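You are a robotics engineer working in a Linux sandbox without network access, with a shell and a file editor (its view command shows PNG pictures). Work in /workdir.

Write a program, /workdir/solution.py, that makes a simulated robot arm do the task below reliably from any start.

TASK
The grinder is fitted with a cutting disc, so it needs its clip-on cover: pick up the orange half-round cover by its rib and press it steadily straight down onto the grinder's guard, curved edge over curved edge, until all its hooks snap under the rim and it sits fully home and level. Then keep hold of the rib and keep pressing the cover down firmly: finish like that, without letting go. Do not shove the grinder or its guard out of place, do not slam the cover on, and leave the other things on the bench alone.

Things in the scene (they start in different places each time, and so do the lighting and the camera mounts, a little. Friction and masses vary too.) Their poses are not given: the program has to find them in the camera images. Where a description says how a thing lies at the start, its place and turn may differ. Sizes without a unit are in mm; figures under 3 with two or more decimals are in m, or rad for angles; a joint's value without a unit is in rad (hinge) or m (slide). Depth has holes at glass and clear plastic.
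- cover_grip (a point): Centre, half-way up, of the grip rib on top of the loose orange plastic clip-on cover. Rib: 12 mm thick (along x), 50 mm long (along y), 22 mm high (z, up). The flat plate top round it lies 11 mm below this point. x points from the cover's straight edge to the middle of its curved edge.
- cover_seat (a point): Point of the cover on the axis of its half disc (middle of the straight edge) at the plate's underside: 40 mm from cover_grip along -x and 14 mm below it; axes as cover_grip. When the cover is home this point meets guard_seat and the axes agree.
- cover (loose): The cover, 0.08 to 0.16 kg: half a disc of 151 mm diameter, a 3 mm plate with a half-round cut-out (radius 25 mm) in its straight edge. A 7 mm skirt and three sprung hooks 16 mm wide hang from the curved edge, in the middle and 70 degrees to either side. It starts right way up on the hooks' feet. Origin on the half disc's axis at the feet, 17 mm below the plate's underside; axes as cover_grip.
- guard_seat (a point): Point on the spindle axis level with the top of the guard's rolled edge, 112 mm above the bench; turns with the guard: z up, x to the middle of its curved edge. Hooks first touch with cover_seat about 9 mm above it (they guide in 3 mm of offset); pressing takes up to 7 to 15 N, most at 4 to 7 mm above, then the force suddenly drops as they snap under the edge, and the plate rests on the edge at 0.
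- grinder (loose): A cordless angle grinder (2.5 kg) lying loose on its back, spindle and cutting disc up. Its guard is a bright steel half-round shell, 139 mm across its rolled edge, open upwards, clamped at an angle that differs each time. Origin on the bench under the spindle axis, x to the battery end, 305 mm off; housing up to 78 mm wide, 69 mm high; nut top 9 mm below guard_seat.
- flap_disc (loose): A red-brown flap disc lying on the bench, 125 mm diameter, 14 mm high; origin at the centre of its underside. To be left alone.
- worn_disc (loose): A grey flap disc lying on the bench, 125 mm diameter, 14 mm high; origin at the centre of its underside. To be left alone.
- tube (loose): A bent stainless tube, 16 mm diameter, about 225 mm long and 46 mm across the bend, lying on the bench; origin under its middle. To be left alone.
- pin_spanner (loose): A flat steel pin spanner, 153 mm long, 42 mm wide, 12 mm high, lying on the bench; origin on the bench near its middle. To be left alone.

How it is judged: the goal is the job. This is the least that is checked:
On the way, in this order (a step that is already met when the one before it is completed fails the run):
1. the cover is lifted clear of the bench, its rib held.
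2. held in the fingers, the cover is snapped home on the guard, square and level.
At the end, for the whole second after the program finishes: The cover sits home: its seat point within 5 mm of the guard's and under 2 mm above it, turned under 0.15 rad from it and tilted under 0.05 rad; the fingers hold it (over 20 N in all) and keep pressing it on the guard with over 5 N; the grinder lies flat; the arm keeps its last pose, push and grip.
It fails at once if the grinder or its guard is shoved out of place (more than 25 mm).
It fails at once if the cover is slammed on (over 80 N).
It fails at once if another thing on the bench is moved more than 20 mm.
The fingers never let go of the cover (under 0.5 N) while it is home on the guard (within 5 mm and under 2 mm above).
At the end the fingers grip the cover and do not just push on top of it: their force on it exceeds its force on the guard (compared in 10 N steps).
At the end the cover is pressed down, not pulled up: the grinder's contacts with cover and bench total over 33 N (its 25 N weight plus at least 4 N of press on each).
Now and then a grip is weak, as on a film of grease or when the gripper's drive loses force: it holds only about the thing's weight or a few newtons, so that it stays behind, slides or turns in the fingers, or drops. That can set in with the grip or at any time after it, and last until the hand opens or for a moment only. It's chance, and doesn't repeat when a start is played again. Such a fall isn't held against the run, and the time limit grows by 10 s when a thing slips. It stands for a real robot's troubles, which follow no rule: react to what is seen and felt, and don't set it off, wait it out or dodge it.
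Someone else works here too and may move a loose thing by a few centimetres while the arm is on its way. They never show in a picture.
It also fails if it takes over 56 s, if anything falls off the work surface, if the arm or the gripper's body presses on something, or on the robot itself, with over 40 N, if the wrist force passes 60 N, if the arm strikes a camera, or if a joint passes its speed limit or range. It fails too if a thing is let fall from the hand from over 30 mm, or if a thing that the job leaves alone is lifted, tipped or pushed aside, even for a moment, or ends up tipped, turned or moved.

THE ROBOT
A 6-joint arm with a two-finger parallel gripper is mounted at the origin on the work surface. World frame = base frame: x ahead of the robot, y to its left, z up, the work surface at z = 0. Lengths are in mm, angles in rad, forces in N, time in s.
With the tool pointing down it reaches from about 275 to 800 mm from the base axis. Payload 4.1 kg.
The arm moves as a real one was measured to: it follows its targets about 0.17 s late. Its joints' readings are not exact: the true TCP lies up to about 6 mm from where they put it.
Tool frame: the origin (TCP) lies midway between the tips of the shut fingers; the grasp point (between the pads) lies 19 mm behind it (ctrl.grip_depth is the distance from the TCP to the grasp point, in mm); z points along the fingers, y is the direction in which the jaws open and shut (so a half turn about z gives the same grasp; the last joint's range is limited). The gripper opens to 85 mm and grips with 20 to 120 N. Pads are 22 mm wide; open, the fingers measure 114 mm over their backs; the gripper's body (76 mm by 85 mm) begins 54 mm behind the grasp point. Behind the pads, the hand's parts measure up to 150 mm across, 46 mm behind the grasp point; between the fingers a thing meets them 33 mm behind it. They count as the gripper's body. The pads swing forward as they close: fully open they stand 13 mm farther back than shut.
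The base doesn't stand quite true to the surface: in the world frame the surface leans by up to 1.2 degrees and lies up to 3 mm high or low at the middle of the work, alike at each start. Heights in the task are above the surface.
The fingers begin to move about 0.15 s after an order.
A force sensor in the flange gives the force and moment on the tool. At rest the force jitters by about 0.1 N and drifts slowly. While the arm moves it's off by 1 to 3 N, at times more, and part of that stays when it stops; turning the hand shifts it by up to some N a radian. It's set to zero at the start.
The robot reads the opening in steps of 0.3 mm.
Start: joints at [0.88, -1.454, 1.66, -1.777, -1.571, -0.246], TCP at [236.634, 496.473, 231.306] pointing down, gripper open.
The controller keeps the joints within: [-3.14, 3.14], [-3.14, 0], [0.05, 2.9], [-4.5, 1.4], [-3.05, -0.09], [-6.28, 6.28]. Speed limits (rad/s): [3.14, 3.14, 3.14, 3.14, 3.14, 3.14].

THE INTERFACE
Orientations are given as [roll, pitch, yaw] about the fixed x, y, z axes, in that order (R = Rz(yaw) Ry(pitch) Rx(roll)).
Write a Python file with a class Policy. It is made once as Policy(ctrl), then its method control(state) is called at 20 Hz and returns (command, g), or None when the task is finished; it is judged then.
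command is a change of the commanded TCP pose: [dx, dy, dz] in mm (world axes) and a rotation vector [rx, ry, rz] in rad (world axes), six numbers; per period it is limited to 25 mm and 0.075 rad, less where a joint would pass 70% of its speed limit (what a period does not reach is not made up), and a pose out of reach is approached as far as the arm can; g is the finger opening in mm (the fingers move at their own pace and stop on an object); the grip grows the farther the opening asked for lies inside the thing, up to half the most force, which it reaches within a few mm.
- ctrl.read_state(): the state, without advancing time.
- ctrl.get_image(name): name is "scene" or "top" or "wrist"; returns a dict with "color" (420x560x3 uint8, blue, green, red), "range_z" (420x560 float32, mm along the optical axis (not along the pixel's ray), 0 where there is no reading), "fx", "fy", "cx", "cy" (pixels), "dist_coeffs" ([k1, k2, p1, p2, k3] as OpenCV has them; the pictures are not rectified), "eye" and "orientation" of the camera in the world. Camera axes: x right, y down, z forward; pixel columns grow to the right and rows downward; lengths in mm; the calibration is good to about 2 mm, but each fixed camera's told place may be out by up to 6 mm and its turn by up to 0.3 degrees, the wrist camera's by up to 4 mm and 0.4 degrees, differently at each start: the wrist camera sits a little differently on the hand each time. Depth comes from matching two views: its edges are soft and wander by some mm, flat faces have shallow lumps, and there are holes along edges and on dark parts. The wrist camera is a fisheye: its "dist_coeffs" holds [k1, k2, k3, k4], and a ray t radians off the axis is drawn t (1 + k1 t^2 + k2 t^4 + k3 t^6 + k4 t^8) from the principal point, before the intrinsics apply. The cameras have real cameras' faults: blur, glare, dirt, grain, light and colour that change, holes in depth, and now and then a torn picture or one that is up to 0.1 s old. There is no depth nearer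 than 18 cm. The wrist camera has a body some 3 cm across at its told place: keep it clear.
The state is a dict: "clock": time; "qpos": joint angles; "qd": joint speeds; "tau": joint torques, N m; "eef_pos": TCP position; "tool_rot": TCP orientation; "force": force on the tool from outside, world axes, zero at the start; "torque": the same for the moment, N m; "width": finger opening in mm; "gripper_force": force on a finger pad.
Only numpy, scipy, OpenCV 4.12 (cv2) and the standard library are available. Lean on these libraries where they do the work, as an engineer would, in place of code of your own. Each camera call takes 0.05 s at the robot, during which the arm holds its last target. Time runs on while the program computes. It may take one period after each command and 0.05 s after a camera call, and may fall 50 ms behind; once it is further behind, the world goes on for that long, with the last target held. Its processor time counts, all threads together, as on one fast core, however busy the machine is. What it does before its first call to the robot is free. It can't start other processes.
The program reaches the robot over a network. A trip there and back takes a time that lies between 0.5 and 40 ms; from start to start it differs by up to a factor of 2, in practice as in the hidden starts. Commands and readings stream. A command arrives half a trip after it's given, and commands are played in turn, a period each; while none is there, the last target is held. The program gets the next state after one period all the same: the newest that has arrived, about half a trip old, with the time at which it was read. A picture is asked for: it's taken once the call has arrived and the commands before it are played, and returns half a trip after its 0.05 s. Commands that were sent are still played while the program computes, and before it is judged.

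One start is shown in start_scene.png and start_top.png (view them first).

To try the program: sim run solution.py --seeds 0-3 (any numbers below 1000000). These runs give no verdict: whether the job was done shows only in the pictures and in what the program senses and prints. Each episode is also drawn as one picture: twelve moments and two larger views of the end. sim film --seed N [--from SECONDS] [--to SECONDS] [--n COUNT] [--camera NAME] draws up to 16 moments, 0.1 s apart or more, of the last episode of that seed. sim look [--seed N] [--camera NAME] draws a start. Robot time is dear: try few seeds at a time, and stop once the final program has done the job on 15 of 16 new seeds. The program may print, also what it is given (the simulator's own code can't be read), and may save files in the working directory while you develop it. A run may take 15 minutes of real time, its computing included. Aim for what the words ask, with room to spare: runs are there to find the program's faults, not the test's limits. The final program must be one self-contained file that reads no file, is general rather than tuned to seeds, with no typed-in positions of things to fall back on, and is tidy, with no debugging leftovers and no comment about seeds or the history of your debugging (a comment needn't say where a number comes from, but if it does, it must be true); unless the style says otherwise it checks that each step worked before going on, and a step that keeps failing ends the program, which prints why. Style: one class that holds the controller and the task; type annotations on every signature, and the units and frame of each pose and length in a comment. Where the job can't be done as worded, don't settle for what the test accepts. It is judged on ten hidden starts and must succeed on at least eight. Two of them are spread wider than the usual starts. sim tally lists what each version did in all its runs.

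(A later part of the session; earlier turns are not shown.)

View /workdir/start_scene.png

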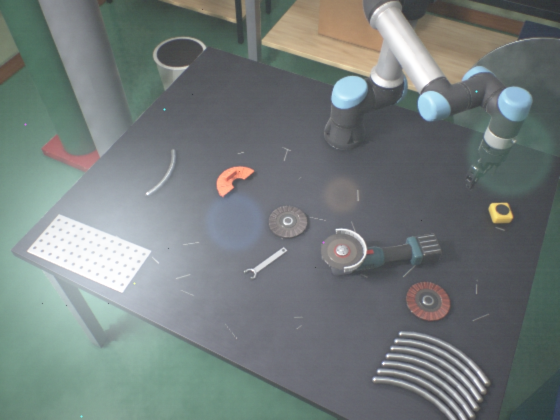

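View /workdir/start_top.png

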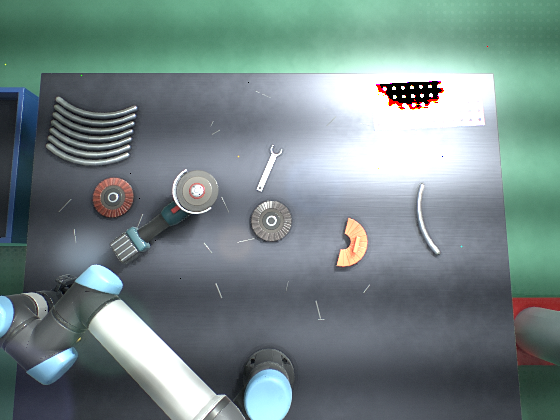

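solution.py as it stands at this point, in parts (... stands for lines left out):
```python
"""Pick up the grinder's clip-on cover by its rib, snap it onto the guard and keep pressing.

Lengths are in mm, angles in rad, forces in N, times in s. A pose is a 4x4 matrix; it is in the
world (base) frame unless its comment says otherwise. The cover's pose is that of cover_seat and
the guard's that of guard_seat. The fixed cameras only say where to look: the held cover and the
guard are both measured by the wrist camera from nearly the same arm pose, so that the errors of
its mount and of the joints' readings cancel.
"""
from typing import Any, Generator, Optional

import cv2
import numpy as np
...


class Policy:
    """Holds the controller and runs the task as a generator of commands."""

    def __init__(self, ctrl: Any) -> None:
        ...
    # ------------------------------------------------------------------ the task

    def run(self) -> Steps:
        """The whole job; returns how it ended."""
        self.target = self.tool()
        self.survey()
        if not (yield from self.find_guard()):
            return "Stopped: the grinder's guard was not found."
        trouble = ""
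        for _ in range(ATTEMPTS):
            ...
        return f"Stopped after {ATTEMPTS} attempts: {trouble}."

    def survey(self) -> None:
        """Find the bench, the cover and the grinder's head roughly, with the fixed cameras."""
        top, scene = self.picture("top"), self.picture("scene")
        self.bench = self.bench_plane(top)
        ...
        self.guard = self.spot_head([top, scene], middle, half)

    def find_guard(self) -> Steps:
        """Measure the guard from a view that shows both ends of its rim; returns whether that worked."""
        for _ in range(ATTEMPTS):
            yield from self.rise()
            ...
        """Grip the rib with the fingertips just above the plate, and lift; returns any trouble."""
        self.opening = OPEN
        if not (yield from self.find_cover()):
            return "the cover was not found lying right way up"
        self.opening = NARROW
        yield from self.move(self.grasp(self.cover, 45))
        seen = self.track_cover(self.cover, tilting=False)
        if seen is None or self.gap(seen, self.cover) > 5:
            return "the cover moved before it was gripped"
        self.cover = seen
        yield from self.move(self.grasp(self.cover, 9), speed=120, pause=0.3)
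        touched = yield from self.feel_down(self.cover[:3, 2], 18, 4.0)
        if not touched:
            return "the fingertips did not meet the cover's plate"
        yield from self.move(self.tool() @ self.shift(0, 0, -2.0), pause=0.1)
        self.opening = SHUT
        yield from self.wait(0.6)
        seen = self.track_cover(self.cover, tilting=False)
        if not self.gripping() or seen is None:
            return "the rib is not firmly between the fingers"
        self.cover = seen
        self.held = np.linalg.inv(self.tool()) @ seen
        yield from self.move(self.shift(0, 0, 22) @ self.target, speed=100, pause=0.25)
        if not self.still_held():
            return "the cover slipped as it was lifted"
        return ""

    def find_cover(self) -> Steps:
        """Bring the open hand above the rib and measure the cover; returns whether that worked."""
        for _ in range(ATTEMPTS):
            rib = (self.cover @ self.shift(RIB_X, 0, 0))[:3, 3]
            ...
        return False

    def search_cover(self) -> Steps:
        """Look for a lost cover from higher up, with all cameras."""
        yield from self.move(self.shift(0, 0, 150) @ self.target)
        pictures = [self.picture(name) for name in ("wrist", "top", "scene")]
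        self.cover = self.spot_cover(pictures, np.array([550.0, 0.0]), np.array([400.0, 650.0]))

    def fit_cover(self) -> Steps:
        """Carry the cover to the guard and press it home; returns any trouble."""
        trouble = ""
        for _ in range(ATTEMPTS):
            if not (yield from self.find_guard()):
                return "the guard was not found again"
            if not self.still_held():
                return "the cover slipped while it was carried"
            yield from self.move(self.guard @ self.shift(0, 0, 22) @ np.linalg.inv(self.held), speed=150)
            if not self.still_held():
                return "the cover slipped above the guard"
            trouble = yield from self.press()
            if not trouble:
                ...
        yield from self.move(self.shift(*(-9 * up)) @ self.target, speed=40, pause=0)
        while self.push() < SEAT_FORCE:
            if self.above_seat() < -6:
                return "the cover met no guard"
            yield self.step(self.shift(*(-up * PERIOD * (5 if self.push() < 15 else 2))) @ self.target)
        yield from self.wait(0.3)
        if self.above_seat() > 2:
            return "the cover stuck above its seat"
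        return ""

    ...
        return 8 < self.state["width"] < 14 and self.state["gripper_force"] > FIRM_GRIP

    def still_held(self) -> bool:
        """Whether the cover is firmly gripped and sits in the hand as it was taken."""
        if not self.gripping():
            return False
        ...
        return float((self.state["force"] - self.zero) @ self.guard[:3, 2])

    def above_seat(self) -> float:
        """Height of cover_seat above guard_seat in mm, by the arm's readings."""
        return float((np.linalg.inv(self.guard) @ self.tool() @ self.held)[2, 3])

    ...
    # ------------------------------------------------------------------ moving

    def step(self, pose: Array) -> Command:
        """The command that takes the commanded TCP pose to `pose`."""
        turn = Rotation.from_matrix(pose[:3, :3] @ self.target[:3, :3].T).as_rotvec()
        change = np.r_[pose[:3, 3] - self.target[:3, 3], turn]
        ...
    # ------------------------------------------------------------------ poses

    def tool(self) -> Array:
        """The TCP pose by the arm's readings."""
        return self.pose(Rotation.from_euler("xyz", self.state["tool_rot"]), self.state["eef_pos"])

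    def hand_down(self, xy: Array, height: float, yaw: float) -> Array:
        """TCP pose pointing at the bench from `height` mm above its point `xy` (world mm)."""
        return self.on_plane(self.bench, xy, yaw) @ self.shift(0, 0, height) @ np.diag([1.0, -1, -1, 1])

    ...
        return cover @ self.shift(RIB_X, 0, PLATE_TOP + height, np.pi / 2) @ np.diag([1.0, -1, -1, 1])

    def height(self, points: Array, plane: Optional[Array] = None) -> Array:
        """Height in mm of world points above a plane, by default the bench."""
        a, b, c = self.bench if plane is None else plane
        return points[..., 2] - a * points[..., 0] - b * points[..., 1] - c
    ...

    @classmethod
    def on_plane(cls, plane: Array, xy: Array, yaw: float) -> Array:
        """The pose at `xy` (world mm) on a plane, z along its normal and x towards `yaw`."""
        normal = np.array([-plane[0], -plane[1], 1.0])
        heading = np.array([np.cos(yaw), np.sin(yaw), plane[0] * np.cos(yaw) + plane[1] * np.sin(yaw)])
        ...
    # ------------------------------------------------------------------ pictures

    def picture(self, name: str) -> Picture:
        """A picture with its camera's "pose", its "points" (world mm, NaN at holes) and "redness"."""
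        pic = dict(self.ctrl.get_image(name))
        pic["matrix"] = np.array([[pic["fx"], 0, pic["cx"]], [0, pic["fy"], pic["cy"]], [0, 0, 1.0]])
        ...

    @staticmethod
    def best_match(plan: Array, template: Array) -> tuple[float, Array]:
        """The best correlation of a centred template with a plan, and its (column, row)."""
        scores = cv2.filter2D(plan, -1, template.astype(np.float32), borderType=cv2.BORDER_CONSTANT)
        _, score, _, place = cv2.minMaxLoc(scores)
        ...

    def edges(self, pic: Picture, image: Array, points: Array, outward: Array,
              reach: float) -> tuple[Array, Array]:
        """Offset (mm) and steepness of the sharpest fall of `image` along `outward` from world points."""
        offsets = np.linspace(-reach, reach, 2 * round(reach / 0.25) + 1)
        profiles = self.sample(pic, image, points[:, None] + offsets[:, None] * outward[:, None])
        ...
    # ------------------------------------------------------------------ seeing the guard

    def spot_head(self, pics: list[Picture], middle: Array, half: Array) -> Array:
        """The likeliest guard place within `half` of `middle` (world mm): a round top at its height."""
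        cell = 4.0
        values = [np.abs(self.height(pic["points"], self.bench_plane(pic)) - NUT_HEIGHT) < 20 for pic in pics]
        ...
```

```bash
cd /workdir; cat > solution.py <<'E'
"""Pick up the grinder's clip-on cover by its rib, snap it onto the guard and keep pressing.

Lengths are in mm, angles in rad, forces in N, times in s. A pose is a 4x4 matrix; it is in the
world (base) frame unless its comment says otherwise. The cover's pose is that of cover_seat and
the guard's that of guard_seat. A plane (a, b, c) is z = a x + b y + c in the world frame.

The fixed cameras only say where to look. The held cover and the guard are both measured by the
wrist camera, the guard from close to the pressing pose, so that the errors of the camera's mount
and of the joints' readings cancel.
"""
from typing import Any, Generator, Optional

import cv2
import numpy as np
from scipy.optimize import least_squares
from scipy.spatial.transform import Rotation

Array = np.ndarray
Picture = dict[str, Any]
Command = tuple[Array, float]
Steps = Generator[Command, None, Any]

PERIOD = 0.05  # s
ATTEMPTS = 4
WORK_MIDDLE, WORK_HALF = np.array([520.0, 0.0]), np.array([400.0, 660.0])  # searched area, world mm

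# Cover: mm in the cover_seat frame.
COVER_RADIUS, CUTOUT_RADIUS, RIB_X = 75.5, 24.6, 40.0
RIB_TOP, PLATE_TOP, SKIRT_BOTTOM, FEET = 25.0, 3.0, -7.0, -17.0
COVER_FACETS = 12  # straight pieces that make up a curved edge

# Grinder: heights in mm above the bench, radii in mm from the spindle axis.
RIM_HEIGHT, NUT_HEIGHT, DISC_HEIGHT = 112.0, 103.0, 96.0
RIM_RADIUS, DISC_RADIUS, LABEL_RADIUS, RED_RING_RADIUS, NUT_RADIUS = 66.0, 57.5, 43.8, 24.0, 18.0
RIM_SPAN = 3.37  # rad, with the rim's rounded ends

# Hand.
OPEN, NARROW, AJAR, SHUT = 85.0, 30.0, 22.0, 0.0  # finger openings, mm
TRAVEL_HEIGHT = 168.0  # mm, TCP above the bench
HOVER = 22.0  # mm, cover_seat above guard_seat before the press
FIRM_GRIP = 40.0  # N on a pad
TOUCH_FORCE, HOLD_FORCE, JAM_FORCE = 4.0, 17.0, 34.0  # N on the tool


class Policy:
    """Holds the controller and runs the task as a generator of commands."""

    def __init__(self, ctrl: Any) -> None:
        self.ctrl = ctrl
        self.task = self.run()
        self.state: dict[str, Any] = {}
        self.rays: dict[str, Array] = {}  # per camera: each pixel's ray at z = 1, camera frame
        self.target = np.eye(4)  # commanded TCP pose
        self.opening = OPEN  # commanded finger opening, mm
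        self.zero = np.zeros(3)  # force reading without contact, world axes
        self.bench = np.zeros(3)  # plane of the bench
        self.cover = np.eye(4)  # pose in which the cover last lay
        self.guard = np.eye(4)  # pose of the guard
        self.held = np.eye(4)  # pose of the gripped cover, tool frame
        self.hooked = False  # the cover's hooks were felt to hold on the guard
        self.misses: list[Array] = []  # where the cover was sought in vain, world xy in mm
        self.outline, self.outward, self.skirted = self.cover_outline()

    def control(self, state: dict[str, Any]) -> Optional[Command]:
        self.state = state
        try:
            return next(self.task)
        except StopIteration as end:
            print(end.value)
            return None

    # ------------------------------------------------------------------ the task

    def run(self) -> Steps:
        """The whole job; returns how it ended."""
        self.target = self.tool()
        self.survey()
        if not (yield from self.find_guard()):
            return "Stopped: the grinder's guard was not found."
        for attempt in range(1, ATTEMPTS + 1):
            trouble = (yield from self.pick()) or (yield from self.fit_cover())
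            if not trouble:
                return (yield from self.keep_pressing())
            print(f"Attempt {attempt}: {trouble}.")
            if self.hooked:
                return "Stopped: the cover is caught on the guard but not home."
            yield from self.put_back()
        return f"Stopped: the cover could not be fitted in {ATTEMPTS} attempts."

    def survey(self) -> None:
        """Find the bench, the cover and the grinder's head roughly, with the fixed cameras."""
        pics = [self.picture("top"), self.picture("scene")]
        self.bench = self.bench_plane(pics[0])
        self.cover = self.spot_cover(pics, WORK_MIDDLE, WORK_HALF)
        self.guard = self.spot_head(pics, WORK_MIDDLE, WORK_HALF)

    def find_guard(self) -> Steps:
        """Measure the guard from a view that shows both ends of its rim; returns whether that worked."""
        holding = self.opening == SHUT
        for _ in range(ATTEMPTS):
            yield from self.rise()
            if holding:  # the camera sees past the cover when that is a little aside (guard frame, mm)
                view = self.carrying(self.shift(28, -30, 54))
            else:  # the shift (tool frame, mm) brings the guard clear of the fingers in the picture
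                view = self.hand_down(self.guard[:2, 3], 220, self.yaw(self.target)) @ self.shift(-40, 18, 0)
            yield from self.move(view)
            found = self.measure_guard()
            if found is None:  # look again from higher up (world mm) and farther aside (tool mm)
                yield from self.move(self.shift(0, 0, 90) @ self.target @ self.shift(-30, 50, 0))
                pics = [self.picture(name) for name in ("wrist", "top", "scene")]
                self.guard = self.spot_head(pics, WORK_MIDDLE, WORK_HALF)
                continue
            guard, span = found
            as_planned = not holding or self.gap(guard, self.guard) < 18
            self.guard = guard
            if as_planned and abs(span - RIM_SPAN) < 0.12:
                return True
        return False

    def find_cover(self) -> Steps:
        """Bring the open hand above the rib and measure the cover; returns whether that worked."""
        for _ in range(ATTEMPTS):
            rib = self.apply(self.cover, np.array([RIB_X, 0, 0]))  # world mm
            height = max(TRAVEL_HEIGHT, self.height(rib) + 110)
            yield from self.move(self.hand_down(rib[:2], height, self.yaw(self.cover) + np.pi / 2))
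            cover = self.measure_cover()
            if cover is None:
                self.misses.append(rib[:2])
                yield from self.search_cover()
                continue
            as_planned = self.gap(cover, self.cover) < 35
            self.cover = cover
            if as_planned:
                return True
        return False

    def search_cover(self) -> Steps:
        """Look for a lost cover from higher up, with all cameras."""
        yield from self.move(self.shift(0, 0, 130) @ self.target)
        pics = [self.picture(name) for name in ("wrist", "top", "scene")]
        self.cover = self.spot_cover(pics, WORK_MIDDLE, WORK_HALF, tuple(self.misses))

    def pick(self) -> Steps:
        """Grip the rib with the fingertips down at the plate, and lift; returns any trouble."""
        self.opening = OPEN
        if not (yield from self.find_cover()):
            return "the cover was not found lying right way up"
        self.opening = NARROW
        yield from self.move(self.grasp(45))
        seen = self.track_cover(self.cover, in_hand=False)
        if seen is None or self.gap(seen, self.cover) > 6:
            return "the cover moved before it was gripped"
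        self.cover = seen
        up = seen[:3, 2]
        yield from self.move(self.grasp(9), speed=120, pause=0.3)
        yield from self.tare()
        if not (yield from self.feel(-up, 18, TOUCH_FORCE, 8)):
            return "the fingertips did not meet the cover's plate"
        yield from self.move(self.shift(*(1.1 * up)) @ self.target, pause=0.1)  # the pads swing forward
        self.opening = SHUT
        yield from self.wait(0.6)
        seen = self.track_cover(self.cover, in_hand=False)
        if seen is None or not self.gripping():
            return "the rib is not firmly between the fingers"
        self.cover = seen
        self.held = np.linalg.inv(self.tool()) @ seen
        yield from self.move(self.shift(0, 0, 18) @ self.target, speed=100, pause=0.25)
        return "" if self.still_held() else "the cover slipped as it was lifted"

    def fit_cover(self) -> Steps:
        """Carry the cover to the guard and press it home; returns any trouble."""
        trouble = ""
        for _ in range(ATTEMPTS):
            if not (yield from self.find_guard()):
                return "the guard was not found again"
            if not self.still_held():
                return "the cover slipped while it was carried"
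            yield from self.move(self.carrying(self.shift(0, 0, HOVER)), speed=150)
            if not self.still_held():
                return "the cover slipped above the guard"
            yield from self.tare()
            yield from self.move(self.carrying(self.shift(0, 0, 13)), speed=40, pause=0)
            trouble = yield from self.press()
            if not trouble:
                break
            self.hooked = yield from self.feel(self.guard[:3, 2], HOVER - self.above_seat(), 8, 8)
            if self.hooked:
                return (yield from self.press())
            print(f"Backed off: {trouble}.")
        return trouble

    def press(self) -> Steps:
        """Press the cover steadily down until it has snapped on and sits home; returns any trouble."""
        peak, snapped = 0.0, self.hooked
        while True:
            push, above = self.load()[2], self.above_seat()
            peak = max(peak, push)
            snapped = snapped or (peak > 4.5 and push < 0.4 * peak)
            if np.linalg.norm(self.load()) > JAM_FORCE or (above < 2 and push > HOLD_FORCE):
                break
            if above < -6:
                return "the cover met no guard"
            speed = 5.0 if above > 2 and push < 20 else 2.5  # mm/s
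            yield self.step(self.shift(*(-speed * PERIOD * self.guard[:3, 2])) @ self.target)
        if above > 2:  # it may still be home, if it has slid down in the fingers
            yield from self.wait(0.3)
            seen = self.track_cover(self.tool() @ self.held, in_hand=True)
            if seen is None or (np.linalg.inv(self.guard) @ seen)[2, 3] > 1:
                return "the cover stuck above its seat"
        return "" if snapped else "the hooks were not felt to snap"

    def keep_pressing(self) -> Steps:
        """Settle into a firm, straight push with a firm grip; returns how the job ended."""
        for _ in range(ATTEMPTS):
            yield from self.hold_push(1.5)
            pressing = abs(self.load()[2] - HOLD_FORCE) < 4
            if pressing and self.gripping():
                return f"Done: the cover is home, gripped and pressed down with {self.load()[2]:.0f} N."
            if pressing:
                print("The grip went weak: renewing it with the fingertips still pressing on the plate.")
                self.opening = AJAR
                yield from self.hold_push(0.5)
                self.opening = SHUT
        return "Stopped: the cover is home, but the grip or the push does not hold."

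    def put_back(self) -> Steps:
        """Set the cover down where it lay and let go of it; if it has dropped, look for it."""
        if self.opening == SHUT and self.between_fingers():
            rest = self.cover @ np.linalg.inv(self.held)  # TCP pose at which it lies there again
            if self.gap(rest, self.target) > 30:
                yield from self.rise()
                yield from self.move(self.shift(0, 0, max(self.target[2, 3] - rest[2, 3], 40)) @ rest, pause=0)
                yield from self.move(self.shift(0, 0, 24) @ rest, pause=0.3)
            if self.between_fingers():
                yield from self.tare()
                yield from self.feel(-self.cover[:3, 2], self.target[2, 3] - rest[2, 3] + 1, TOUCH_FORCE, 14)
        dropped = self.opening == SHUT and not self.between_fingers()
        self.opening = NARROW
        yield from self.wait(0.5)
        yield from self.rise()
        if dropped:
            yield from self.search_cover()

    # ------------------------------------------------------------------ feeling

    def between_fingers(self) -> bool:
        return 7 < self.state["width"] < 20

    def gripping(self) -> bool:
        return self.between_fingers() and self.state["gripper_force"] > FIRM_GRIP

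    def still_held(self) -> bool:
        """Whether the cover is firmly gripped and sits in the hand as it was taken."""
        if not self.gripping():
            return False
        expected = self.tool() @ self.held
        for _ in range(2):
            seen = self.track_cover(expected, in_hand=True)
            if seen is not None and self.gap(seen, expected) < 3:
                return True
        return False

    def tare(self) -> Steps:
        """Take the force on the resting, free tool as zero."""
        readings = []
        for _ in range(4):
            yield self.step(self.target)
            readings.append(self.state["force"])
        self.zero = np.mean(readings, axis=0)

    def load(self) -> Array:
        """The force on the tool in the guard's axes; z is the push on the guard."""
        return (self.state["force"] - self.zero) @ self.guard[:3, :3]

    def above_seat(self) -> float:
        """Height of cover_seat above guard_seat in mm, by the arm's readings."""
        return float((np.linalg.inv(self.guard) @ self.tool() @ self.held)[2, 3])

    def feel(self, direction: Array, distance: float, force: float, speed: float) -> Steps:
        """Go up to `distance` mm along a world `direction` at `speed` mm/s; returns whether `force` resisted."""
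        for _ in range(round(distance / (speed * PERIOD))):
            yield self.step(self.shift(*(direction * speed * PERIOD)) @ self.target)
            if (self.zero - self.state["force"]) @ direction > force:
                yield self.step(self.shift(*(self.tool() - self.target)[:3, 3]) @ self.target)
                return True
        return False

    def hold_push(self, duration: float) -> Steps:
        """Steer the push on the guard towards the holding force, and the side force towards zero."""
        for _ in range(round(duration / PERIOD)):
            give = np.clip((0.002, 0.002, 0.006) * (self.load() - (0, 0, HOLD_FORCE)), -0.15, 0.15)  # guard mm
            yield self.step(self.shift(*(self.guard[:3, :3] @ give)) @ self.target)

    # ------------------------------------------------------------------ moving

    def step(self, pose: Array) -> Command:
        """The command that takes the commanded TCP pose to `pose`."""
        turn = Rotation.from_matrix(pose[:3, :3] @ self.target[:3, :3].T).as_rotvec()
        change = np.r_[pose[:3, 3] - self.target[:3, 3], turn]
        self.target = pose
        return change, self.opening

    def wait(self, duration: float) -> Steps:
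        for _ in range(round(duration / PERIOD)):
            yield self.step(self.target)

    def move(self, goal: Array, speed: float = 400.0, pause: float = 0.5) -> Steps:
        """Move the TCP to `goal` at up to `speed` mm/s; after a full pause, make up any shortfall."""
        for _ in range(2):
            yield from self.glide(goal, speed)
            yield from self.wait(pause)
            if pause < 0.5 or self.gap(self.tool(), goal) < 1.5:
                return
            self.target = self.tool()

    def glide(self, goal: Array, speed: float) -> Steps:
        """Command a smooth path to the TCP pose `goal`, on an arc round the base."""
        start = self.target
        a, b = (np.array([np.hypot(*p[:2, 3]), np.arctan2(p[1, 3], p[0, 3]), p[2, 3]]) for p in (start, goal))
        spin = self.wrap(self.yaw(goal) - self.yaw(start))
        last_joint = self.state["qpos"][5] + b[1] - a[1] - spin
        if abs(last_joint) > 5.8:  # turn the other way round, to stay within its range
            spin += np.copysign(2 * np.pi, last_joint)
        lean = Rotation.from_matrix(self.shift(0, 0, 0, -spin)[:3, :3] @ goal[:3, :3] @ start[:3, :3].T)
        distance = np.linalg.norm(goal[:3, 3] - start[:3, 3])
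        duration = 1.5 * max(distance / speed, np.sqrt(distance) / 25, (abs(spin) + lean.magnitude()) / 1.35,
                             abs(b[1] - a[1] - spin) / 1.9, PERIOD)
        for t in np.linspace(0, 1, int(np.ceil(duration / PERIOD)) + 1)[1:]:
            t = t * t * (3 - 2 * t)
            radius, bearing, z = a + t * (b - a)
            pose = self.shift(radius * np.cos(bearing), radius * np.sin(bearing), z, t * spin)
            pose[:3, :3] = pose[:3, :3] @ Rotation.from_rotvec(t * lean.as_rotvec()).as_matrix() @ start[:3, :3]
            yield self.step(pose)

    def rise(self) -> Steps:
        """Go straight up to travelling height, and higher by the dip of a cover that is held askew."""
        lift = TRAVEL_HEIGHT + COVER_RADIUS * np.hypot(*self.target[:2, 2]) - self.height(self.target[:3, 3])
        if lift > 12:
            yield from self.move(self.shift(0, 0, lift) @ self.target, speed=250, pause=0)

    # ------------------------------------------------------------------ poses

    def tool(self) -> Array:
        """The TCP pose by the arm's readings."""
        return self.pose(Rotation.from_euler("xyz", self.state["tool_rot"]), self.state["eef_pos"])

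    def hand_down(self, xy: Array, height: float, yaw: float) -> Array:
        """TCP pose pointing at the bench from `height` mm above its point `xy` (world mm)."""
        return self.on_plane(self.bench, xy, yaw) @ self.shift(0, 0, height) @ np.diag([1.0, -1, -1, 1])

    def grasp(self, height: float) -> Array:
        """TCP pose astride the rib, `height` mm above the plate, with the camera on the cover's +y side."""
        return self.cover @ self.shift(RIB_X, 0, PLATE_TOP + height, np.pi / 2) @ np.diag([1.0, -1, -1, 1])

    def carrying(self, place: Array) -> Array:
        """TCP pose that brings the held cover to `place`, a pose in the guard's frame."""
        return self.guard @ place @ np.linalg.inv(self.held)

    def height(self, points: Array, plane: Optional[Array] = None) -> Array:
        """Height in mm of world points above a plane, by default the bench."""
        a, b, c = self.bench if plane is None else plane
        return points[..., 2] - a * points[..., 0] - b * points[..., 1] - c

    @staticmethod
    def pose(rotation: Rotation, position: Array) -> Array:
        pose = np.eye(4)
        pose[:3, :3], pose[:3, 3] = rotation.as_matrix(), position
        return pose

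    @staticmethod
    def shift(x: float, y: float, z: float, yaw: float = 0.0) -> Array:
        """A shift in mm and a turn about z: in the world frame before a pose, in its own frame after it."""
        c, s = np.cos(yaw), np.sin(yaw)
        return np.array([[c, -s, 0, x], [s, c, 0, y], [0, 0, 1, z], [0, 0, 0, 1.0]])

    @classmethod
    def on_plane(cls, plane: Array, xy: Array, yaw: float) -> Array:
        """The pose at `xy` (world mm) on a plane, z along its normal and x towards `yaw`."""
        normal = np.array([-plane[0], -plane[1], 1.0])
        heading = np.array([np.cos(yaw), np.sin(yaw), plane[0] * np.cos(yaw) + plane[1] * np.sin(yaw)])
        axes = np.column_stack([heading, np.cross(normal, heading), normal])
        return cls.pose(Rotation.from_matrix(axes / np.linalg.norm(axes, axis=0)), np.r_[xy, plane @ [*xy, 1]])

    @staticmethod
    def apply(pose: Array, points: Array) -> Array:
        """Points (mm) of a pose's own frame in the frame that the pose is given in."""
        return points @ pose[:3, :3].T + pose[:3, 3]

    @classmethod
    def gap(cls, a: Array, b: Array) -> float:
        """The most, in mm, that two poses differ by round the edge of a thing of the cover's size."""
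        edge = np.array([[0, -COVER_RADIUS, 0], [COVER_RADIUS, 0, 0], [0, COVER_RADIUS, 0]])
        return float(np.linalg.norm(cls.apply(a, edge) - cls.apply(b, edge), axis=1).max())

    @staticmethod
    def yaw(pose: Array) -> float:
        return float(np.arctan2(pose[1, 0], pose[0, 0]))

    @staticmethod
    def wrap(angle: float) -> float:
        return (angle + np.pi) % (2 * np.pi) - np.pi

    # ------------------------------------------------------------------ pictures

    def picture(self, name: str) -> Picture:
        """A picture with its camera's "pose", its "points" (world mm, NaN at holes) and "redness"."""
        pic = dict(self.ctrl.get_image(name))
        pic["matrix"] = np.array([[pic["fx"], 0, pic["cx"]], [0, pic["fy"], pic["cy"]], [0, 0, 1.0]])
        pic["lens"] = np.asarray(pic["dist_coeffs"], float)
        pic["pose"] = self.pose(Rotation.from_euler("xyz", pic["orientation"]), pic["eye"])
        depth = pic["range_z"]
        if name not in self.rays:
            pixels = np.indices(depth.shape, float)[::-1].reshape(2, -1).T.reshape(-1, 1, 2).copy()
            undistort = cv2.fisheye.undistortPoints if name == "wrist" else cv2.undistortPoints
            flat = undistort(pixels, pic["matrix"], pic["lens"]).reshape(*depth.shape, 2)
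            self.rays[name] = np.dstack([flat, np.ones(depth.shape)]).astype(np.float32)
        local = self.rays[name] * np.where(depth > 0, depth, np.float32("nan"))[..., None]
        pic["points"] = cv2.transform(local, pic["pose"][:3])
        pic["redness"] = cv2.transform(pic["color"].astype(np.float32), np.array([[-0.5, -0.5, 1.0]]))
        return pic

    def sample(self, pic: Picture, image: Array, points: Array, method: int = cv2.INTER_LINEAR) -> Array:
        """Values of a wrist `image` where a 2-D array of world points (mm) is drawn; NaN outside it."""
        local = self.apply(np.linalg.inv(pic["pose"]), points).reshape(-1, 1, 3)
        flat = np.clip(local[..., :2] / np.maximum(local[..., 2:], 1.0), -1.2, 1.2)
        pixels = cv2.fisheye.distortPoints(flat, pic["matrix"], pic["lens"])
        pixels = pixels.reshape(*points.shape[:2], 2).astype(np.float32)
        return cv2.remap(image.astype(np.float32), pixels, None, method, borderValue=float("nan"))

    def edges(self, pic: Picture, image: Array, points: Array, outward: Array,
              reach: float) -> tuple[Array, Array]:
        """Offset (mm) and steepness of the sharpest fall of `image` along `outward` from world points."""
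        offsets = np.linspace(-reach, reach, 2 * round(reach / 0.25) + 1)
        profiles = self.sample(pic, image, points[:, None] + offsets[:, None] * outward[:, None])
        fall = np.nan_to_num(-np.gradient(cv2.GaussianBlur(profiles, (9, 1), 1.8), offsets, axis=1))
        peak = fall[:, 1:-1].argmax(1) + 1
        before, at, after = (fall[np.arange(len(points)), peak + k] for k in (-1, 0, 1))
        fraction = np.clip(0.5 * (after - before) / np.maximum(2 * at - before - after, 1e-6), -1, 1)
        steepness = np.where(at >= np.maximum(before, after), at, 0)
        return offsets[peak] + fraction * (offsets[1] - offsets[0]), steepness

    @staticmethod
    def fit_plane(points: Array, tolerances: tuple[float, ...]) -> Array:
        """The plane through world points, dropping those beyond each tolerance (mm) in turn."""
        design = np.c_[points[:, :2], np.ones(len(points))]
        plane = np.array([0, 0, np.median(points[:, 2])])
        for tolerance in tolerances:
            near = np.abs(design @ plane - points[:, 2]) < tolerance
            if near.sum() > 20:
                plane = np.linalg.lstsq(design[near], points[near, 2], rcond=None)[0]
        return plane

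    def bench_plane(self, pic: Picture) -> Array:
        """The bench's plane as this picture has it."""
        points = pic["points"][::4, ::4].reshape(-1, 3)
        points = points[np.abs(points[:, 2]) < 30]
        return self.fit_plane(points, (8, 5, 3, 3)) if len(points) > 200 else self.bench

    @staticmethod
    def plan_view(pics: list[Picture], values: list[Array], middle: Array, half: Array, cell: float) -> Array:
        """Per-pixel values averaged on a grid (rows y, columns x) of `cell` mm round `middle` (world mm)."""
        nx, ny = (2 * half / cell).astype(int)
        plans, views = np.zeros((ny, nx), np.float32), np.zeros((ny, nx), np.float32)
        for pic, value in zip(pics, values):
            index = (pic["points"][..., :2] - (middle - half)) / cell + 0.5
            below_arm = np.abs(pic["points"][..., 2] - 70) < 100
            inside = ((index >= 0) & (index < (nx, ny))).all(-1) & below_arm
            cells = index[inside].astype(int) @ (1, nx)
            total, count = (cv2.GaussianBlur(np.float32(np.bincount(cells, w, nx * ny)).reshape(ny, nx), (3, 3), 0)
                            for w in (value[inside], None))
            plans += total / np.maximum(count, 1e-3)
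            views += count > 0
        return plans / np.maximum(views, 1)

    @staticmethod
    def best_match(plan: Array, template: Array) -> tuple[float, Array]:
        """The best correlation of a centred template with a plan, and its (column, row)."""
        scores = cv2.filter2D(plan, -1, template.astype(np.float32), borderType=cv2.BORDER_CONSTANT)
        _, score, _, place = cv2.minMaxLoc(scores)
        return score, np.array(place, float)

    # ------------------------------------------------------------------ seeing the cover

    @staticmethod
    def cover_outline() -> tuple[Array, Array, Array]:
        """Points of the plate's top edge (cover frame, mm), their outward normals, and which have a skirt."""
        rows = [(0, side * y, -1, 0, 0) for side in (-1, 1) for y in np.arange(28, 72, 2.0)]
        facet = np.pi / COVER_FACETS
        for i, angle in enumerate(np.radians(np.arange(-87.75, 88, 1.5))):
            normal = (np.floor(angle / facet) + 0.5) * facet
            point = np.array([np.cos(angle), np.sin(angle)]) / np.cos(angle - normal)
            if abs(abs(angle) - np.radians(70)) > np.radians(11):  # not at the side hooks
                rows.append((*(COVER_RADIUS * point), np.cos(normal), np.sin(normal), 1))
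            if i % 2 == 0:
                rows.append((*(CUTOUT_RADIUS * point), -np.cos(normal), -np.sin(normal), 0))
        table = np.array(rows)
        return (np.c_[table[:, :2], np.full(len(table), PLATE_TOP)],
                np.c_[table[:, 2:4], np.zeros(len(table))], table[:, 4] > 0)

    def spot_cover(self, pics: list[Picture], middle: Array, half: Array, doubted: tuple[Array, ...] = ()) -> Array:
        """The likeliest pose of an orange, raised half ring within `half` of `middle` (world mm).

        What lies at the `doubted` places (world xy, mm) counts for less.
        """
        cell, values = 4.0, []  # mm
        for pic in pics:
            height = self.height(pic["points"], self.bench_plane(pic))
            orange = np.clip(pic["redness"] / (pic["color"][..., 2] + 8.0) / 0.3, 0, 1)
            value = orange * (height > 8) + 0.5 * ((height > 16) & (height < 48))
            for place in doubted:
                value[np.linalg.norm(pic["points"][..., :2] - place, axis=-1) < 90] *= 0.6
            values.append(value)
        plan = self.plan_view(pics, values, middle, half, cell)
        y, x = np.mgrid[-25:26, -25:26] * cell
        radius, matches = np.hypot(x, y), []
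        for yaw in np.arange(0, 2 * np.pi, np.pi / 18):
            ahead = x * np.cos(yaw) + y * np.sin(yaw)
            body = (ahead > 0) & (radius > CUTOUT_RADIUS) & (radius < COVER_RADIUS)
            around = (ahead > -35) & (radius < COVER_RADIUS + 16) & ~body
            matches.append((*self.best_match(plan, body / body.sum() - around / around.sum()), yaw))
        _, place, yaw = max(matches, key=lambda match: match[0])
        return self.on_plane(self.bench, middle - half + place * cell, yaw) @ self.shift(0, 0, -FEET)

    def measure_cover(self) -> Optional[Array]:
        """The pose of the cover lying below the hand; None unless its outline and its rib are seen."""
        for _ in range(3):
            pic = self.picture("wrist")
            rough = self.spot_cover([pic], self.target[:2, 3], np.full(2, 220.0))
            points = pic["points"][::2, ::2].reshape(-1, 3)
            x, y, _ = self.apply(np.linalg.inv(rough), points).T  # cover frame, mm
            plate = (x > 5) & (np.abs(np.hypot(x, y) - 50) < 20) & ((np.abs(y) > 32) | (np.abs(x - RIB_X) > 14))
            if plate.sum() < 200:
                continue
            plane = self.fit_plane(points[plate], (30, 10, 4, 2, 2))
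            start = self.on_plane(plane, rough[:2, 3], self.yaw(rough)) @ self.shift(0, 0, -PLATE_TOP)
            cover = self.fit_outline(pic, start, np.ones(len(self.outline), bool), [0, 1, 3], (14, 6, 2.5))
            if cover is None:
                continue
            x, y, z = self.apply(np.linalg.inv(cover), points).T
            if np.sum((np.abs(x - RIB_X) < 6) & (np.abs(y) < 25) & (np.abs(z - RIB_TOP) < 4)) > 20:
                return cover
        return None

    def track_cover(self, expected: Array, in_hand: bool) -> Optional[Array]:
        """The cover's pose near `expected`, from the part of it that the fingers do not hide.

        Between the pads it can slide along its y and z; lying free, within its own plane.
        """
        visible = self.outline[:, 1] > np.where(self.skirted, 0, 17)
        free = [1, 2] if in_hand else [0, 1, 3]
        for _ in range(3):
            cover = self.fit_outline(self.picture("wrist"), expected, visible, free, (9, 4, 2))
            if cover is not None:
                return cover
        return None

    def fit_outline(self, pic: Picture, cover: Array, use: Array, free: list[int],
                    reaches: tuple[float, ...]) -> Optional[Array]:
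        """Fit the `free` ones of the cover's (x, y, z, yaw) to its outline, sought within each reach (mm)."""
        outward, agreeing = self.outward[use], 0

        def correction(values: Array) -> Array:
            change = np.zeros(4)  # cover frame, mm; the turn in mm at the cover's edge
            change[free] = values
            return self.shift(*change[:3], change[3] / COVER_RADIUS)

        def errors(values: Array, eye: Array, sights: Array, points: Array, normals: Array) -> Array:
            """How far (mm) the sight lines pass from the outline points, all in the cover's frame."""
            back = np.linalg.inv(correction(values))
            origin, rays = self.apply(back, eye), sights @ back[:3, :3].T
            hits = origin + rays * ((points[:, 2] - origin[2]) / rays[:, 2])[:, None]
            return np.sum((hits - points) * normals, axis=1)

        for reach in reaches:
            eye, points = self.apply(np.linalg.inv(cover), pic["pose"][:3, 3]), self.outline[use].copy()
            facing = np.sum((eye - points) * outward, axis=1) > 0  # there the lower edge is the outline
            points[facing, 2] = np.where(self.skirted[use], SKIRT_BOTTOM, 0)[facing]
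            offset, steepness = self.edges(pic, pic["redness"], self.apply(cover, points),
                                           outward @ cover[:3, :3].T, reach)
            clear = steepness > max(0.7, 0.1 * np.percentile(steepness, 75))
            if clear.mean() < 0.4:
                return None
            sights = points + offset[:, None] * outward - eye
            fit = least_squares(errors, np.zeros(len(free)), loss="cauchy", f_scale=reach / 7, max_nfev=15,
                                args=(eye, sights[clear], points[clear], outward[clear]))
            cover, agreeing = cover @ correction(fit.x), np.sum(np.abs(fit.fun) < 0.8)
        return cover if agreeing > 0.55 * len(outward) else None

    # ------------------------------------------------------------------ seeing the guard

    def spot_head(self, pics: list[Picture], middle: Array, half: Array) -> Array:
        """The likeliest guard place within `half` of `middle` (world mm): a round top at its height."""
        cell = 4.0  # mm
        values = [np.abs(self.height(pic["points"], self.bench_plane(pic)) - NUT_HEIGHT) < 20 for pic in pics]
        radius = np.hypot(*np.mgrid[-25:26, -25:26]) * cell
        template = 1.0 * (radius < RIM_RADIUS) - 0.5 * (np.abs(radius - RIM_RADIUS - 20) < 12)
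        _, place = self.best_match(self.plan_view(pics, values, middle, half, cell), template)
        xy = middle - half + place * cell
        return self.on_plane(self.bench, xy, self.yaw(self.guard)) @ self.shift(0, 0, RIM_HEIGHT)

    def measure_guard(self) -> Optional[tuple[Array, float]]:
        """The guard's pose and the angle that its visible rim spans, once two pictures agree on them."""
        fits: list[tuple[Array, float]] = []
        for _ in range(5):
            fit = self.fit_guard(self.picture("wrist"))
            if fit is None:
                continue
            for pose, span in fits:
                apart = (fit[0] - pose)[:3, 3]  # world mm
                if np.linalg.norm(apart) < 1.2 and self.gap(pose, fit[0]) < 5:
                    turn = self.wrap(self.yaw(fit[0]) - self.yaw(pose))
                    return self.shift(*(apart / 2)) @ pose @ self.shift(0, 0, 0, turn / 2), (span + fit[1]) / 2
            fits.append(fit)
        return None

    def fit_guard(self, pic: Picture) -> Optional[tuple[Array, float]]:
        """One picture's guard pose and rim span: level from the disc, turn from the rim's ends."""
        points = pic["points"][::2, ::2].reshape(-1, 3)
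        near = np.linalg.norm(points[:, :2] - self.guard[:2, 3], axis=1) < 130
        disc = near & (np.abs(self.height(points, self.bench_plane(pic)) - DISC_HEIGHT) < 4)
        if disc.sum() < 300:
            return None
        plane = self.fit_plane(points[disc], (4, 2, 1.5)) - (0, 0, DISC_HEIGHT)
        heights = self.height(pic["points"], plane)
        foot = self.centre_on_depth(pic, heights, self.on_plane(plane, self.guard[:2, 3], 0.0))
        if foot is None:
            return None
        foot = self.centre_on_rings(pic, foot)

        angles = np.radians(np.arange(0, 360, 0.5))
        radii = RIM_RADIUS + np.arange(-1.5, 2)[:, None]
        ring = self.heights_at(pic, heights, foot, radii * np.cos(angles), radii * np.sin(angles), RIM_HEIGHT - 2)
        rim = angles[(np.abs(ring - RIM_HEIGHT) < 5).mean(0) >= 0.5]
        if len(rim) < 30:
            return None
        gaps = np.diff(rim, append=rim[0] + 2 * np.pi)
        yaw = rim[gaps.argmax()] + gaps.max() / 2 + np.pi  # opposite the middle of the open side
        return foot @ self.shift(0, 0, RIM_HEIGHT, yaw), float(2 * np.pi - gaps.max())

    def heights_at(self, pic: Picture, heights: Array, frame: Array, x: Array, y: Array, z: float) -> Array:
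        """The heights seen along the rays through the points (x, y, z), given in mm in `frame`."""
        points = self.apply(frame, np.dstack([x, y, np.full(x.shape, z)]))
        return self.sample(pic, heights, points, cv2.INTER_NEAREST)

    def centre_on_depth(self, pic: Picture, heights: Array, foot: Array) -> Optional[Array]:
        """Move the pose `foot` along the bench to under the spindle, by the edges of disc, nut and rim.

        Depth has shadows beside raised things, so only the things' own edges are matched.
        """
        y, x = np.mgrid[-130:131, -130:131] * 1.0  # mm in `foot`
        radius = np.hypot(*np.mgrid[-76:77, -76:77])
        scores = np.zeros(x.shape)
        # Each part: its height, its extent below and above that, and its outer (+1) and inner (-1) radii; mm.
        for z, below, above, borders in ((DISC_HEIGHT, 4, 10, ((DISC_RADIUS, 1),)),
                                         (NUT_HEIGHT - 1, 2.5, 4, ((NUT_RADIUS, 1),)),
                                         (RIM_HEIGHT - 2, 3, 6, ((RIM_RADIUS + 3, 1), (RIM_RADIUS - 3, -1)))):
            seen = self.heights_at(pic, heights, foot, x, y, z)
            part = np.float32((seen > z - below) & (seen < z + above))
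            template = sum(sign * (r - radius) * np.exp(-(r - radius) ** 2 / 4.5) for r, sign in borders)
            scores += cv2.filter2D(cv2.morphologyEx(part, cv2.MORPH_CLOSE, np.ones((3, 3))), -1, template,
                                   borderType=cv2.BORDER_CONSTANT)
        _, score, _, (column, row) = cv2.minMaxLoc(scores[2:-2, 2:-2])
        if score < 150:
            return None
        window = np.s_[row:row + 5, column:column + 5]
        weights = np.maximum(scores[window] - 0.7 * score, 0)
        return foot @ self.shift(np.average(x[window], weights=weights), np.average(y[window], weights=weights), 0)

    def centre_on_rings(self, pic: Picture, foot: Array) -> Array:
        """Refine the pose `foot` under the spindle by the rings on the cutting disc, if they show well."""
        angles = np.radians(np.arange(0, 360, 4))
        outward = np.c_[np.cos(angles), np.sin(angles), np.zeros(len(angles))]
        brightness = np.log(pic["color"].sum(2, dtype=np.float32) + 10)
        has_depth = cv2.blur(np.float32(pic["range_z"] > 0), (7, 7))  # the held cover is too near to have any
        found = []
        for radius, image, least in ((RED_RING_RADIUS, pic["redness"], 1.0), (LABEL_RADIUS, brightness, 0.02)):
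            points = self.apply(foot, radius * outward + (0, 0, DISC_HEIGHT))
            offset, steepness = self.edges(pic, image, points, outward @ foot[:3, :3].T, 3.5)
            clear = (steepness > least) & (self.sample(pic, has_depth, points[None])[0] > 0.3)
            found.append(np.c_[outward[:, :2], offset][clear])
        normals, offsets = np.vstack(found)[:, :2], np.vstack(found)[:, 2]
        if len(offsets) < 40:
            return foot
        fit = least_squares(lambda centre: normals @ centre - offsets, np.zeros(2), loss="cauchy", f_scale=0.4)
        agreeing = normals[np.abs(fit.fun) < 0.6]
        well_spread = np.linalg.eigvalsh(agreeing.T @ agreeing)[0] > 10
        return foot @ self.shift(*fit.x, 0) if well_spread else foot
E
python3 - <<'E'
s=open('/workdir/wrap.txt').read()
s=s.replace("    def measure_cover(s):","""    def centre_on_rings(s,pic,foot):
        r=super().centre_on_rings(pic,foot); s.rd=None if r is foot else round(float(np.linalg.norm((r-foot)[:3,3])),1); return r
    def measure_cover(s):""").replace("round(r[1],2)))","round(r[1],2),s.rd))")
s=s.replace("round(s.state['gripper_force'])); return r","round(s.state['gripper_force']),'fz',round(float((s.state['force']-s.zero)[2]),1)); return r")
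open('/workdir/wrap.txt','w').write(s)
E
cat solution.py wrap.txt > dev.py; sim run dev.py --seeds 4-11 | tee run.log; python3 t6.py $(grep saved run.log | awk '{print $2}'); python3 -c "
import cv2,numpy as np
a=cv2.imread('o.png');h=len(a)//2;cv2.imwrite('o.png',cv2.resize(np.hstack([a[:h],a[h:]]),None,fx=.68,fy=.68,interpolation=cv2.INTER_AREA))"
```

View /workdir/o.png

```text
seed 4: ran (22.52 s, 0.18 s of it while the program computed)
  peaks (forces smoothed over 0.04 s; joint_speed as a share of its limit): {'wrist_N': 22.08, 'joint_speed': 0.57}
  printed:
    [2.3] guard ([529.0, 279.2, 113.9, -0.2, 0.4, -17.8], 3.38, 0.7)
    [5.8] cover [551.4, -308.9, 20.9, 0.4, 0.5, 125.8]
    [6.9] track [-0.3, 0.2, 0.0, 0.0, 0.0, -0.7] 0 fz 0.4
    [10.1] track [0.5, -0.1, 0.0, 0.0, 0.0, -0.2] 60 fz 3.2
    [10.7] track [0.0, -0.0, -0.6, -0.0, 0.0, 0.0] 60 fz -1.1
    [14.8] guard ([528.9, 279.8, 113.7, -0.2, 0.2, -17.6], 3.36, 3.5)
    [14.8] track [0.0, -0.7, -2.5, 0.0, 0.0, -0.0] 60 fz -0.0
    [16.0] track [-0.0, -0.4, -2.4, -0.0, 0.0, 0.0] 60 fz 0.2
    [19.7] pressed  0.81 [-7.6 -5.5 17.8]
    Done: the cover is home, gripped and pressed down with 17 N.
    [21.2] end 0.77 [-4.5 -2.7 16.6] grip 62 held [0.0, -39.5, 4.5]
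    saved r6333_8204
seed 5: ran (25.12 s, 0.17 s of it while the program computed)
  peaks (forces smoothed over 0.04 s; joint_speed as a share of its limit): {'wrist_N': 21.68, 'joint_speed': 0.56}
  printed:
    [4.5] guard ([521.6, -393.7, 114.3, 0.5, 0.3, 115.5], 3.33, 1.0)
    [7.6] cover [401.6, 252.0, 17.8, -0.2, 0.2, -53.0]
    [8.8] track [0.1, 0.0, 0.0, 0.0, 0.0, -0.2] 0 fz 0.8
    [11.7] track [2.0, 0.1, 0.0, -0.0, 0.0, -0.2] 60 fz 1.4
    [12.3] track [0.0, -0.0, -0.2, 0.0, 0.0, -0.0] 60 fz -1.9
    [17.0] guard ([513.8, -395.4, 114.7, 0.5, 0.3, 116.1], 3.38, 0.8)
    [17.0] track [0.0, 0.1, -0.2, -0.0, 0.0, -0.0] 60 fz -0.9
    [18.3] track [-0.0, 0.1, -0.2, 0.0, 0.0, 0.0] 60 fz -1.4
    [22.3] pressed  0.17 [ 8.4  2.7 17.7]
    Done: the cover is home, gripped and pressed down with 16 N.
    [23.8] end 0.2 [ 4.4  1.1 16.3] grip 62 held [-0.1, -38.2, 6.2]
    saved r7211_696
seed 6: ran (23.67 s, 0.17 s of it while the program computed)
  peaks (forces smoothed over 0.04 s; joint_speed as a share of its limit): {'wrist_N': 21.07, 'joint_speed': 0.59}
  printed:
    [1.9] guard ([468.0, 385.7, 118.0, -0.4, 0.2, -59.5], 3.37, 0.1)
    [5.3] cover [533.4, -258.0, 24.0, 0.3, 0.2, 121.1]
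    [6.5] track [-0.1, 0.1, 0.0, 0.0, 0.0, 2.0] 0 fz 0.4
    [10.1] track [1.9, -0.6, 0.0, -0.0, 0.0, 0.4] 60 fz 1.7
    [10.8] track [0.0, 0.1, 0.1, 0.0, 0.0, 0.0] 60 fz -1.6
    [15.7] guard ([467.5, 385.1, 118.2, -0.3, 0.3, -59.3], 3.35, 3.5)
    [15.7] track [0.0, -0.7, -1.1, -0.0, 0.0, -0.0] 60 fz -1.7
    [16.9] track [0.0, -0.7, -0.9, -0.0, 0.0, 0.0] 60 fz -2.1
    [20.8] pressed  0.33 [-1.8 -8.9 17.9]
    Done: the cover is home, gripped and pressed down with 16 N.
    [22.3] end 0.32 [-1.2 -4.5 16.1] grip 62 held [-0.5, -37.8, 0.9]
    saved r9930_8097
seed 7: ran (21.78 s, 0.19 s of it while the program computed)
  peaks (forces smoothed over 0.04 s; joint_speed as a share of its limit): {'wrist_N': 20.32, 'joint_speed': 0.55}
  printed:
    [3.9] guard ([565.3, -182.5, 116.5, -0.6, -0.3, -61.9], 3.37, 0.4)
    [5.9] cover [467.0, 159.3, 21.4, -0.5, 0.0, -94.1]
    [7.1] track [0.0, 0.5, 0.0, 0.0, 0.0, -0.1] 0 fz 0.6
    [10.5] track [-0.3, 0.2, 0.0, -0.0, 0.0, -0.1] 60 fz 1.6
    [11.1] track [0.0, 0.0, -1.1, -0.0, 0.0, -0.0] 60 fz -2.1
    [13.9] guard ([565.6, -182.8, 116.6, -0.6, -0.2, -61.5], 3.37, 0.7)
    [13.9] track [0.0, -0.0, -0.6, 0.0, 0.0, 0.0] 60 fz -1.5
    [15.1] track [0.0, -0.1, -0.6, -0.0, 0.0, -0.0] 60 fz -1.6
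    [18.9] pressed  0.45 [-7.6 -4.9 17.7]
    Done: the cover is home, gripped and pressed down with 16 N.
    [20.4] end 0.4 [-4.4 -2.2 16.1] grip 62 held [0.1, -40.3, 2.5]
    saved r5889_8567
seed 8: ran (23.06 s, 0.1 s of it while the program computed)
  peaks (forces smoothed over 0.04 s; joint_speed as a share of its limit): {'wrist_N': 20.54, 'joint_speed': 0.59}; upsets: ['cover was moved 16 mm at 4.7 s']
  printed:
    [2.7] guard ([671.1, 245.7, 116.2, 0.2, 0.2, 146.0], 3.32, 0.5)
    [5.5] cover [503.0, -292.5, 23.2, -0.5, -0.4, -68.7]
    [6.7] track [-0.7, 0.6, -0.0, -0.0, 0.0, -0.6] 0 fz -0.1
    [10.2] track [-0.4, -0.0, 0.0, 0.0, 0.0, -0.8] 60 fz 1.3
    [10.8] track [-0.0, 0.2, -1.5, 0.0, 0.0, -0.0] 60 fz -2.8
    [15.1] guard ([670.7, 245.7, 116.2, -0.0, -0.2, 145.6], 3.36, 3.4)
    [15.1] track [0.0, 0.5, -1.3, -0.0, 0.0, -0.0] 60 fz -3.4
    [16.3] track [0.0, 0.5, -1.4, 0.0, 0.0, -0.0] 60 fz -2.8
    [20.2] pressed  0.57 [ 6.9  6.7 17.6]
    Done: the cover is home, gripped and pressed down with 16 N.
    [21.7] end 0.59 [ 4.   3.5 16.4] grip 62 held [-0.2, -40.7, 1.7]
    saved r9416_359
seed 9: ran (24.67 s, 0.17 s of it while the program computed)
  peaks (forces smoothed over 0.04 s; joint_speed as a share of its limit): {'wrist_N': 23.07, 'joint_speed': 0.33}; upsets: ['cover was moved 22 mm at 6.6 s']
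  printed:
    [4.3] guard ([631.7, -320.1, 119.1, 0.3, -0.1, 161.4], 3.34, 0.6)
    [7.4] cover [513.8, 292.3, 23.1, 0.1, 0.1, -69.9]
    [8.6] track [-0.3, -0.1, -0.0, 0.0, 0.0, -0.8] 0 fz -0.7
    [12.2] track [1.7, 0.7, 0.0, 0.0, 0.0, -1.3] 60 fz 1.3
    [12.8] track [-0.0, -0.0, -1.3, 0.0, 0.0, 0.0] 60 fz -1.8
    [16.7] guard ([625.2, -321.5, 118.9, 0.7, -0.1, 162.3], 3.37, 1.3)
    [16.7] track [0.0, 0.0, -1.0, -0.0, 0.0, -0.0] 60 fz -1.7
    [17.9] track [0.0, 0.1, -0.8, 0.0, 0.0, 0.0] 60 fz -0.4
    [21.8] pressed  0.6 [ 9.6 -2.5 18.1]
    Done: the cover is home, gripped and pressed down with 17 N.
    [23.3] end 0.63 [ 5.1 -1.5 16.6] grip 63 held [0.6, -38.5, 0.6]
    saved r7266_9445
seed 10: ran (22.7 s, 0.14 s of it while the program computed)
  peaks (forces smoothed over 0.04 s; joint_speed as a share of its limit): {'wrist_N': 23.09, 'joint_speed': 0.3}
  printed:
    [2.8] guard ([500.9, 77.8, 113.6, 0.3, 0.3, 59.8], 3.33, 0.7)
    [5.2] cover [463.2, -313.5, 20.4, -0.2, -0.2, -113.6]
    [6.4] track [0.4, 0.1, -0.0, 0.0, 0.0, -0.2] 0 fz -0.1
    [9.5] track [-1.8, 0.4, -0.0, 0.0, 0.0, -0.4] 60 fz 1.9
    [10.1] track [0.0, -0.1, -0.8, -0.0, 0.0, 0.0] 60 fz -1.8
    [14.8] guard ([503.5, 76.1, 113.9, 0.0, 0.6, 59.3], 3.36, 3.8)
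    [14.8] track [0.0, 0.5, 1.4, -0.0, 0.0, 0.0] 60 fz -2.0
    [16.0] track [-0.0, 0.4, 0.9, -0.0, 0.0, -0.0] 60 fz -1.6
    [19.8] pressed  0.31 [-5.6  8.5 18.8]
    Done: the cover is home, gripped and pressed down with 16 N.
    [21.3] end 0.3 [-2.5  4.4 16.2] grip 62 held [0.1, -42.0, 5.2]
    saved r9915_8544
seed 11: stopped at 55.10 s: the program stopped with an error, or used up its computing time (55.1 s, 3.32 s of it while the program computed)
  peaks (forces smoothed over 0.04 s; joint_speed as a share of its limit): {'wrist_N': 1.22, 'joint_speed': 0.58}
  printed:
    Traceback (most recent call last):
      File "/workdir/dev.py", line 721, in control
        _pk.dump((s.pics,s.log),open(f'data/{n}.pkl','wb')); print('saved',n)
        ~~~~~~~~^^^^^^^^^^^^^^^^^^^^^^^^^^^^^^^^^^^^^^^^^^^
    OSError: [Errno 27] File too large
    [2.9] guard ([468.4, 34.5, 114.2, -0.2, 0.3, 43.5], 3.35, 0.9)
    [6.0] cover None
    [9.0] cover None
    [13.0] cover None
    [17.1] cover None
    Attempt 1: the cover was not found lying right way up.
    [21.3] cover [432.2, -321.0, 21.0, 0.2, 0.3, 100.2]
    [23.4] cover None
    [27.1] cover [432.3, -321.0, 21.1, 0.1, 0.6, 100.2]
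    [29.1] cover None
    Attempt 2: the cover was not found lying right way up.
    [33.1] cover [432.6, -320.3, 21.1, 0.2, 0.3, 100.2]
    [34.8] cover None
    [39.0] cover None
    [45.5] cover None
    Attempt 3: the cover was not found lying right way up.
    [51.5] cover None
seed 4 drawn, picture: /workdir/pics/film_27_4.png
seed 5 drawn, picture: /workdir/pics/film_27_5.png
seed 6 drawn, picture: /workdir/pics/film_27_6.png
seed 7 drawn, picture: /workdir/pics/film_27_7.png
seed 8 drawn, picture: /workdir/pics/film_27_8.png
seed 9 drawn, picture: /workdir/pics/film_27_9.png
seed 10 drawn, picture: /workdir/pics/film_27_10.png
seed 11 drawn, picture: /workdir/pics/film_27_11.png
8 run
Traceback (most recent call last):
  File "/workdir/t6.py", line 5, in <module>
    pics,log=load(f'data/{n}.pkl'); L=[l for l in log if l['phase'] and l['zero'] is not None]
             ~~~~^^^^^^^^^^^^^^^^^
  File "/workdir/off.py", line 17, in load
    pics,log=pickle.load(open(n,'rb')); return pics,log
                         ~~~~^^^^^^^^
FileNotFoundError: [Errno 2] No such file or directory: "data/print('saved',n).pkl"
```

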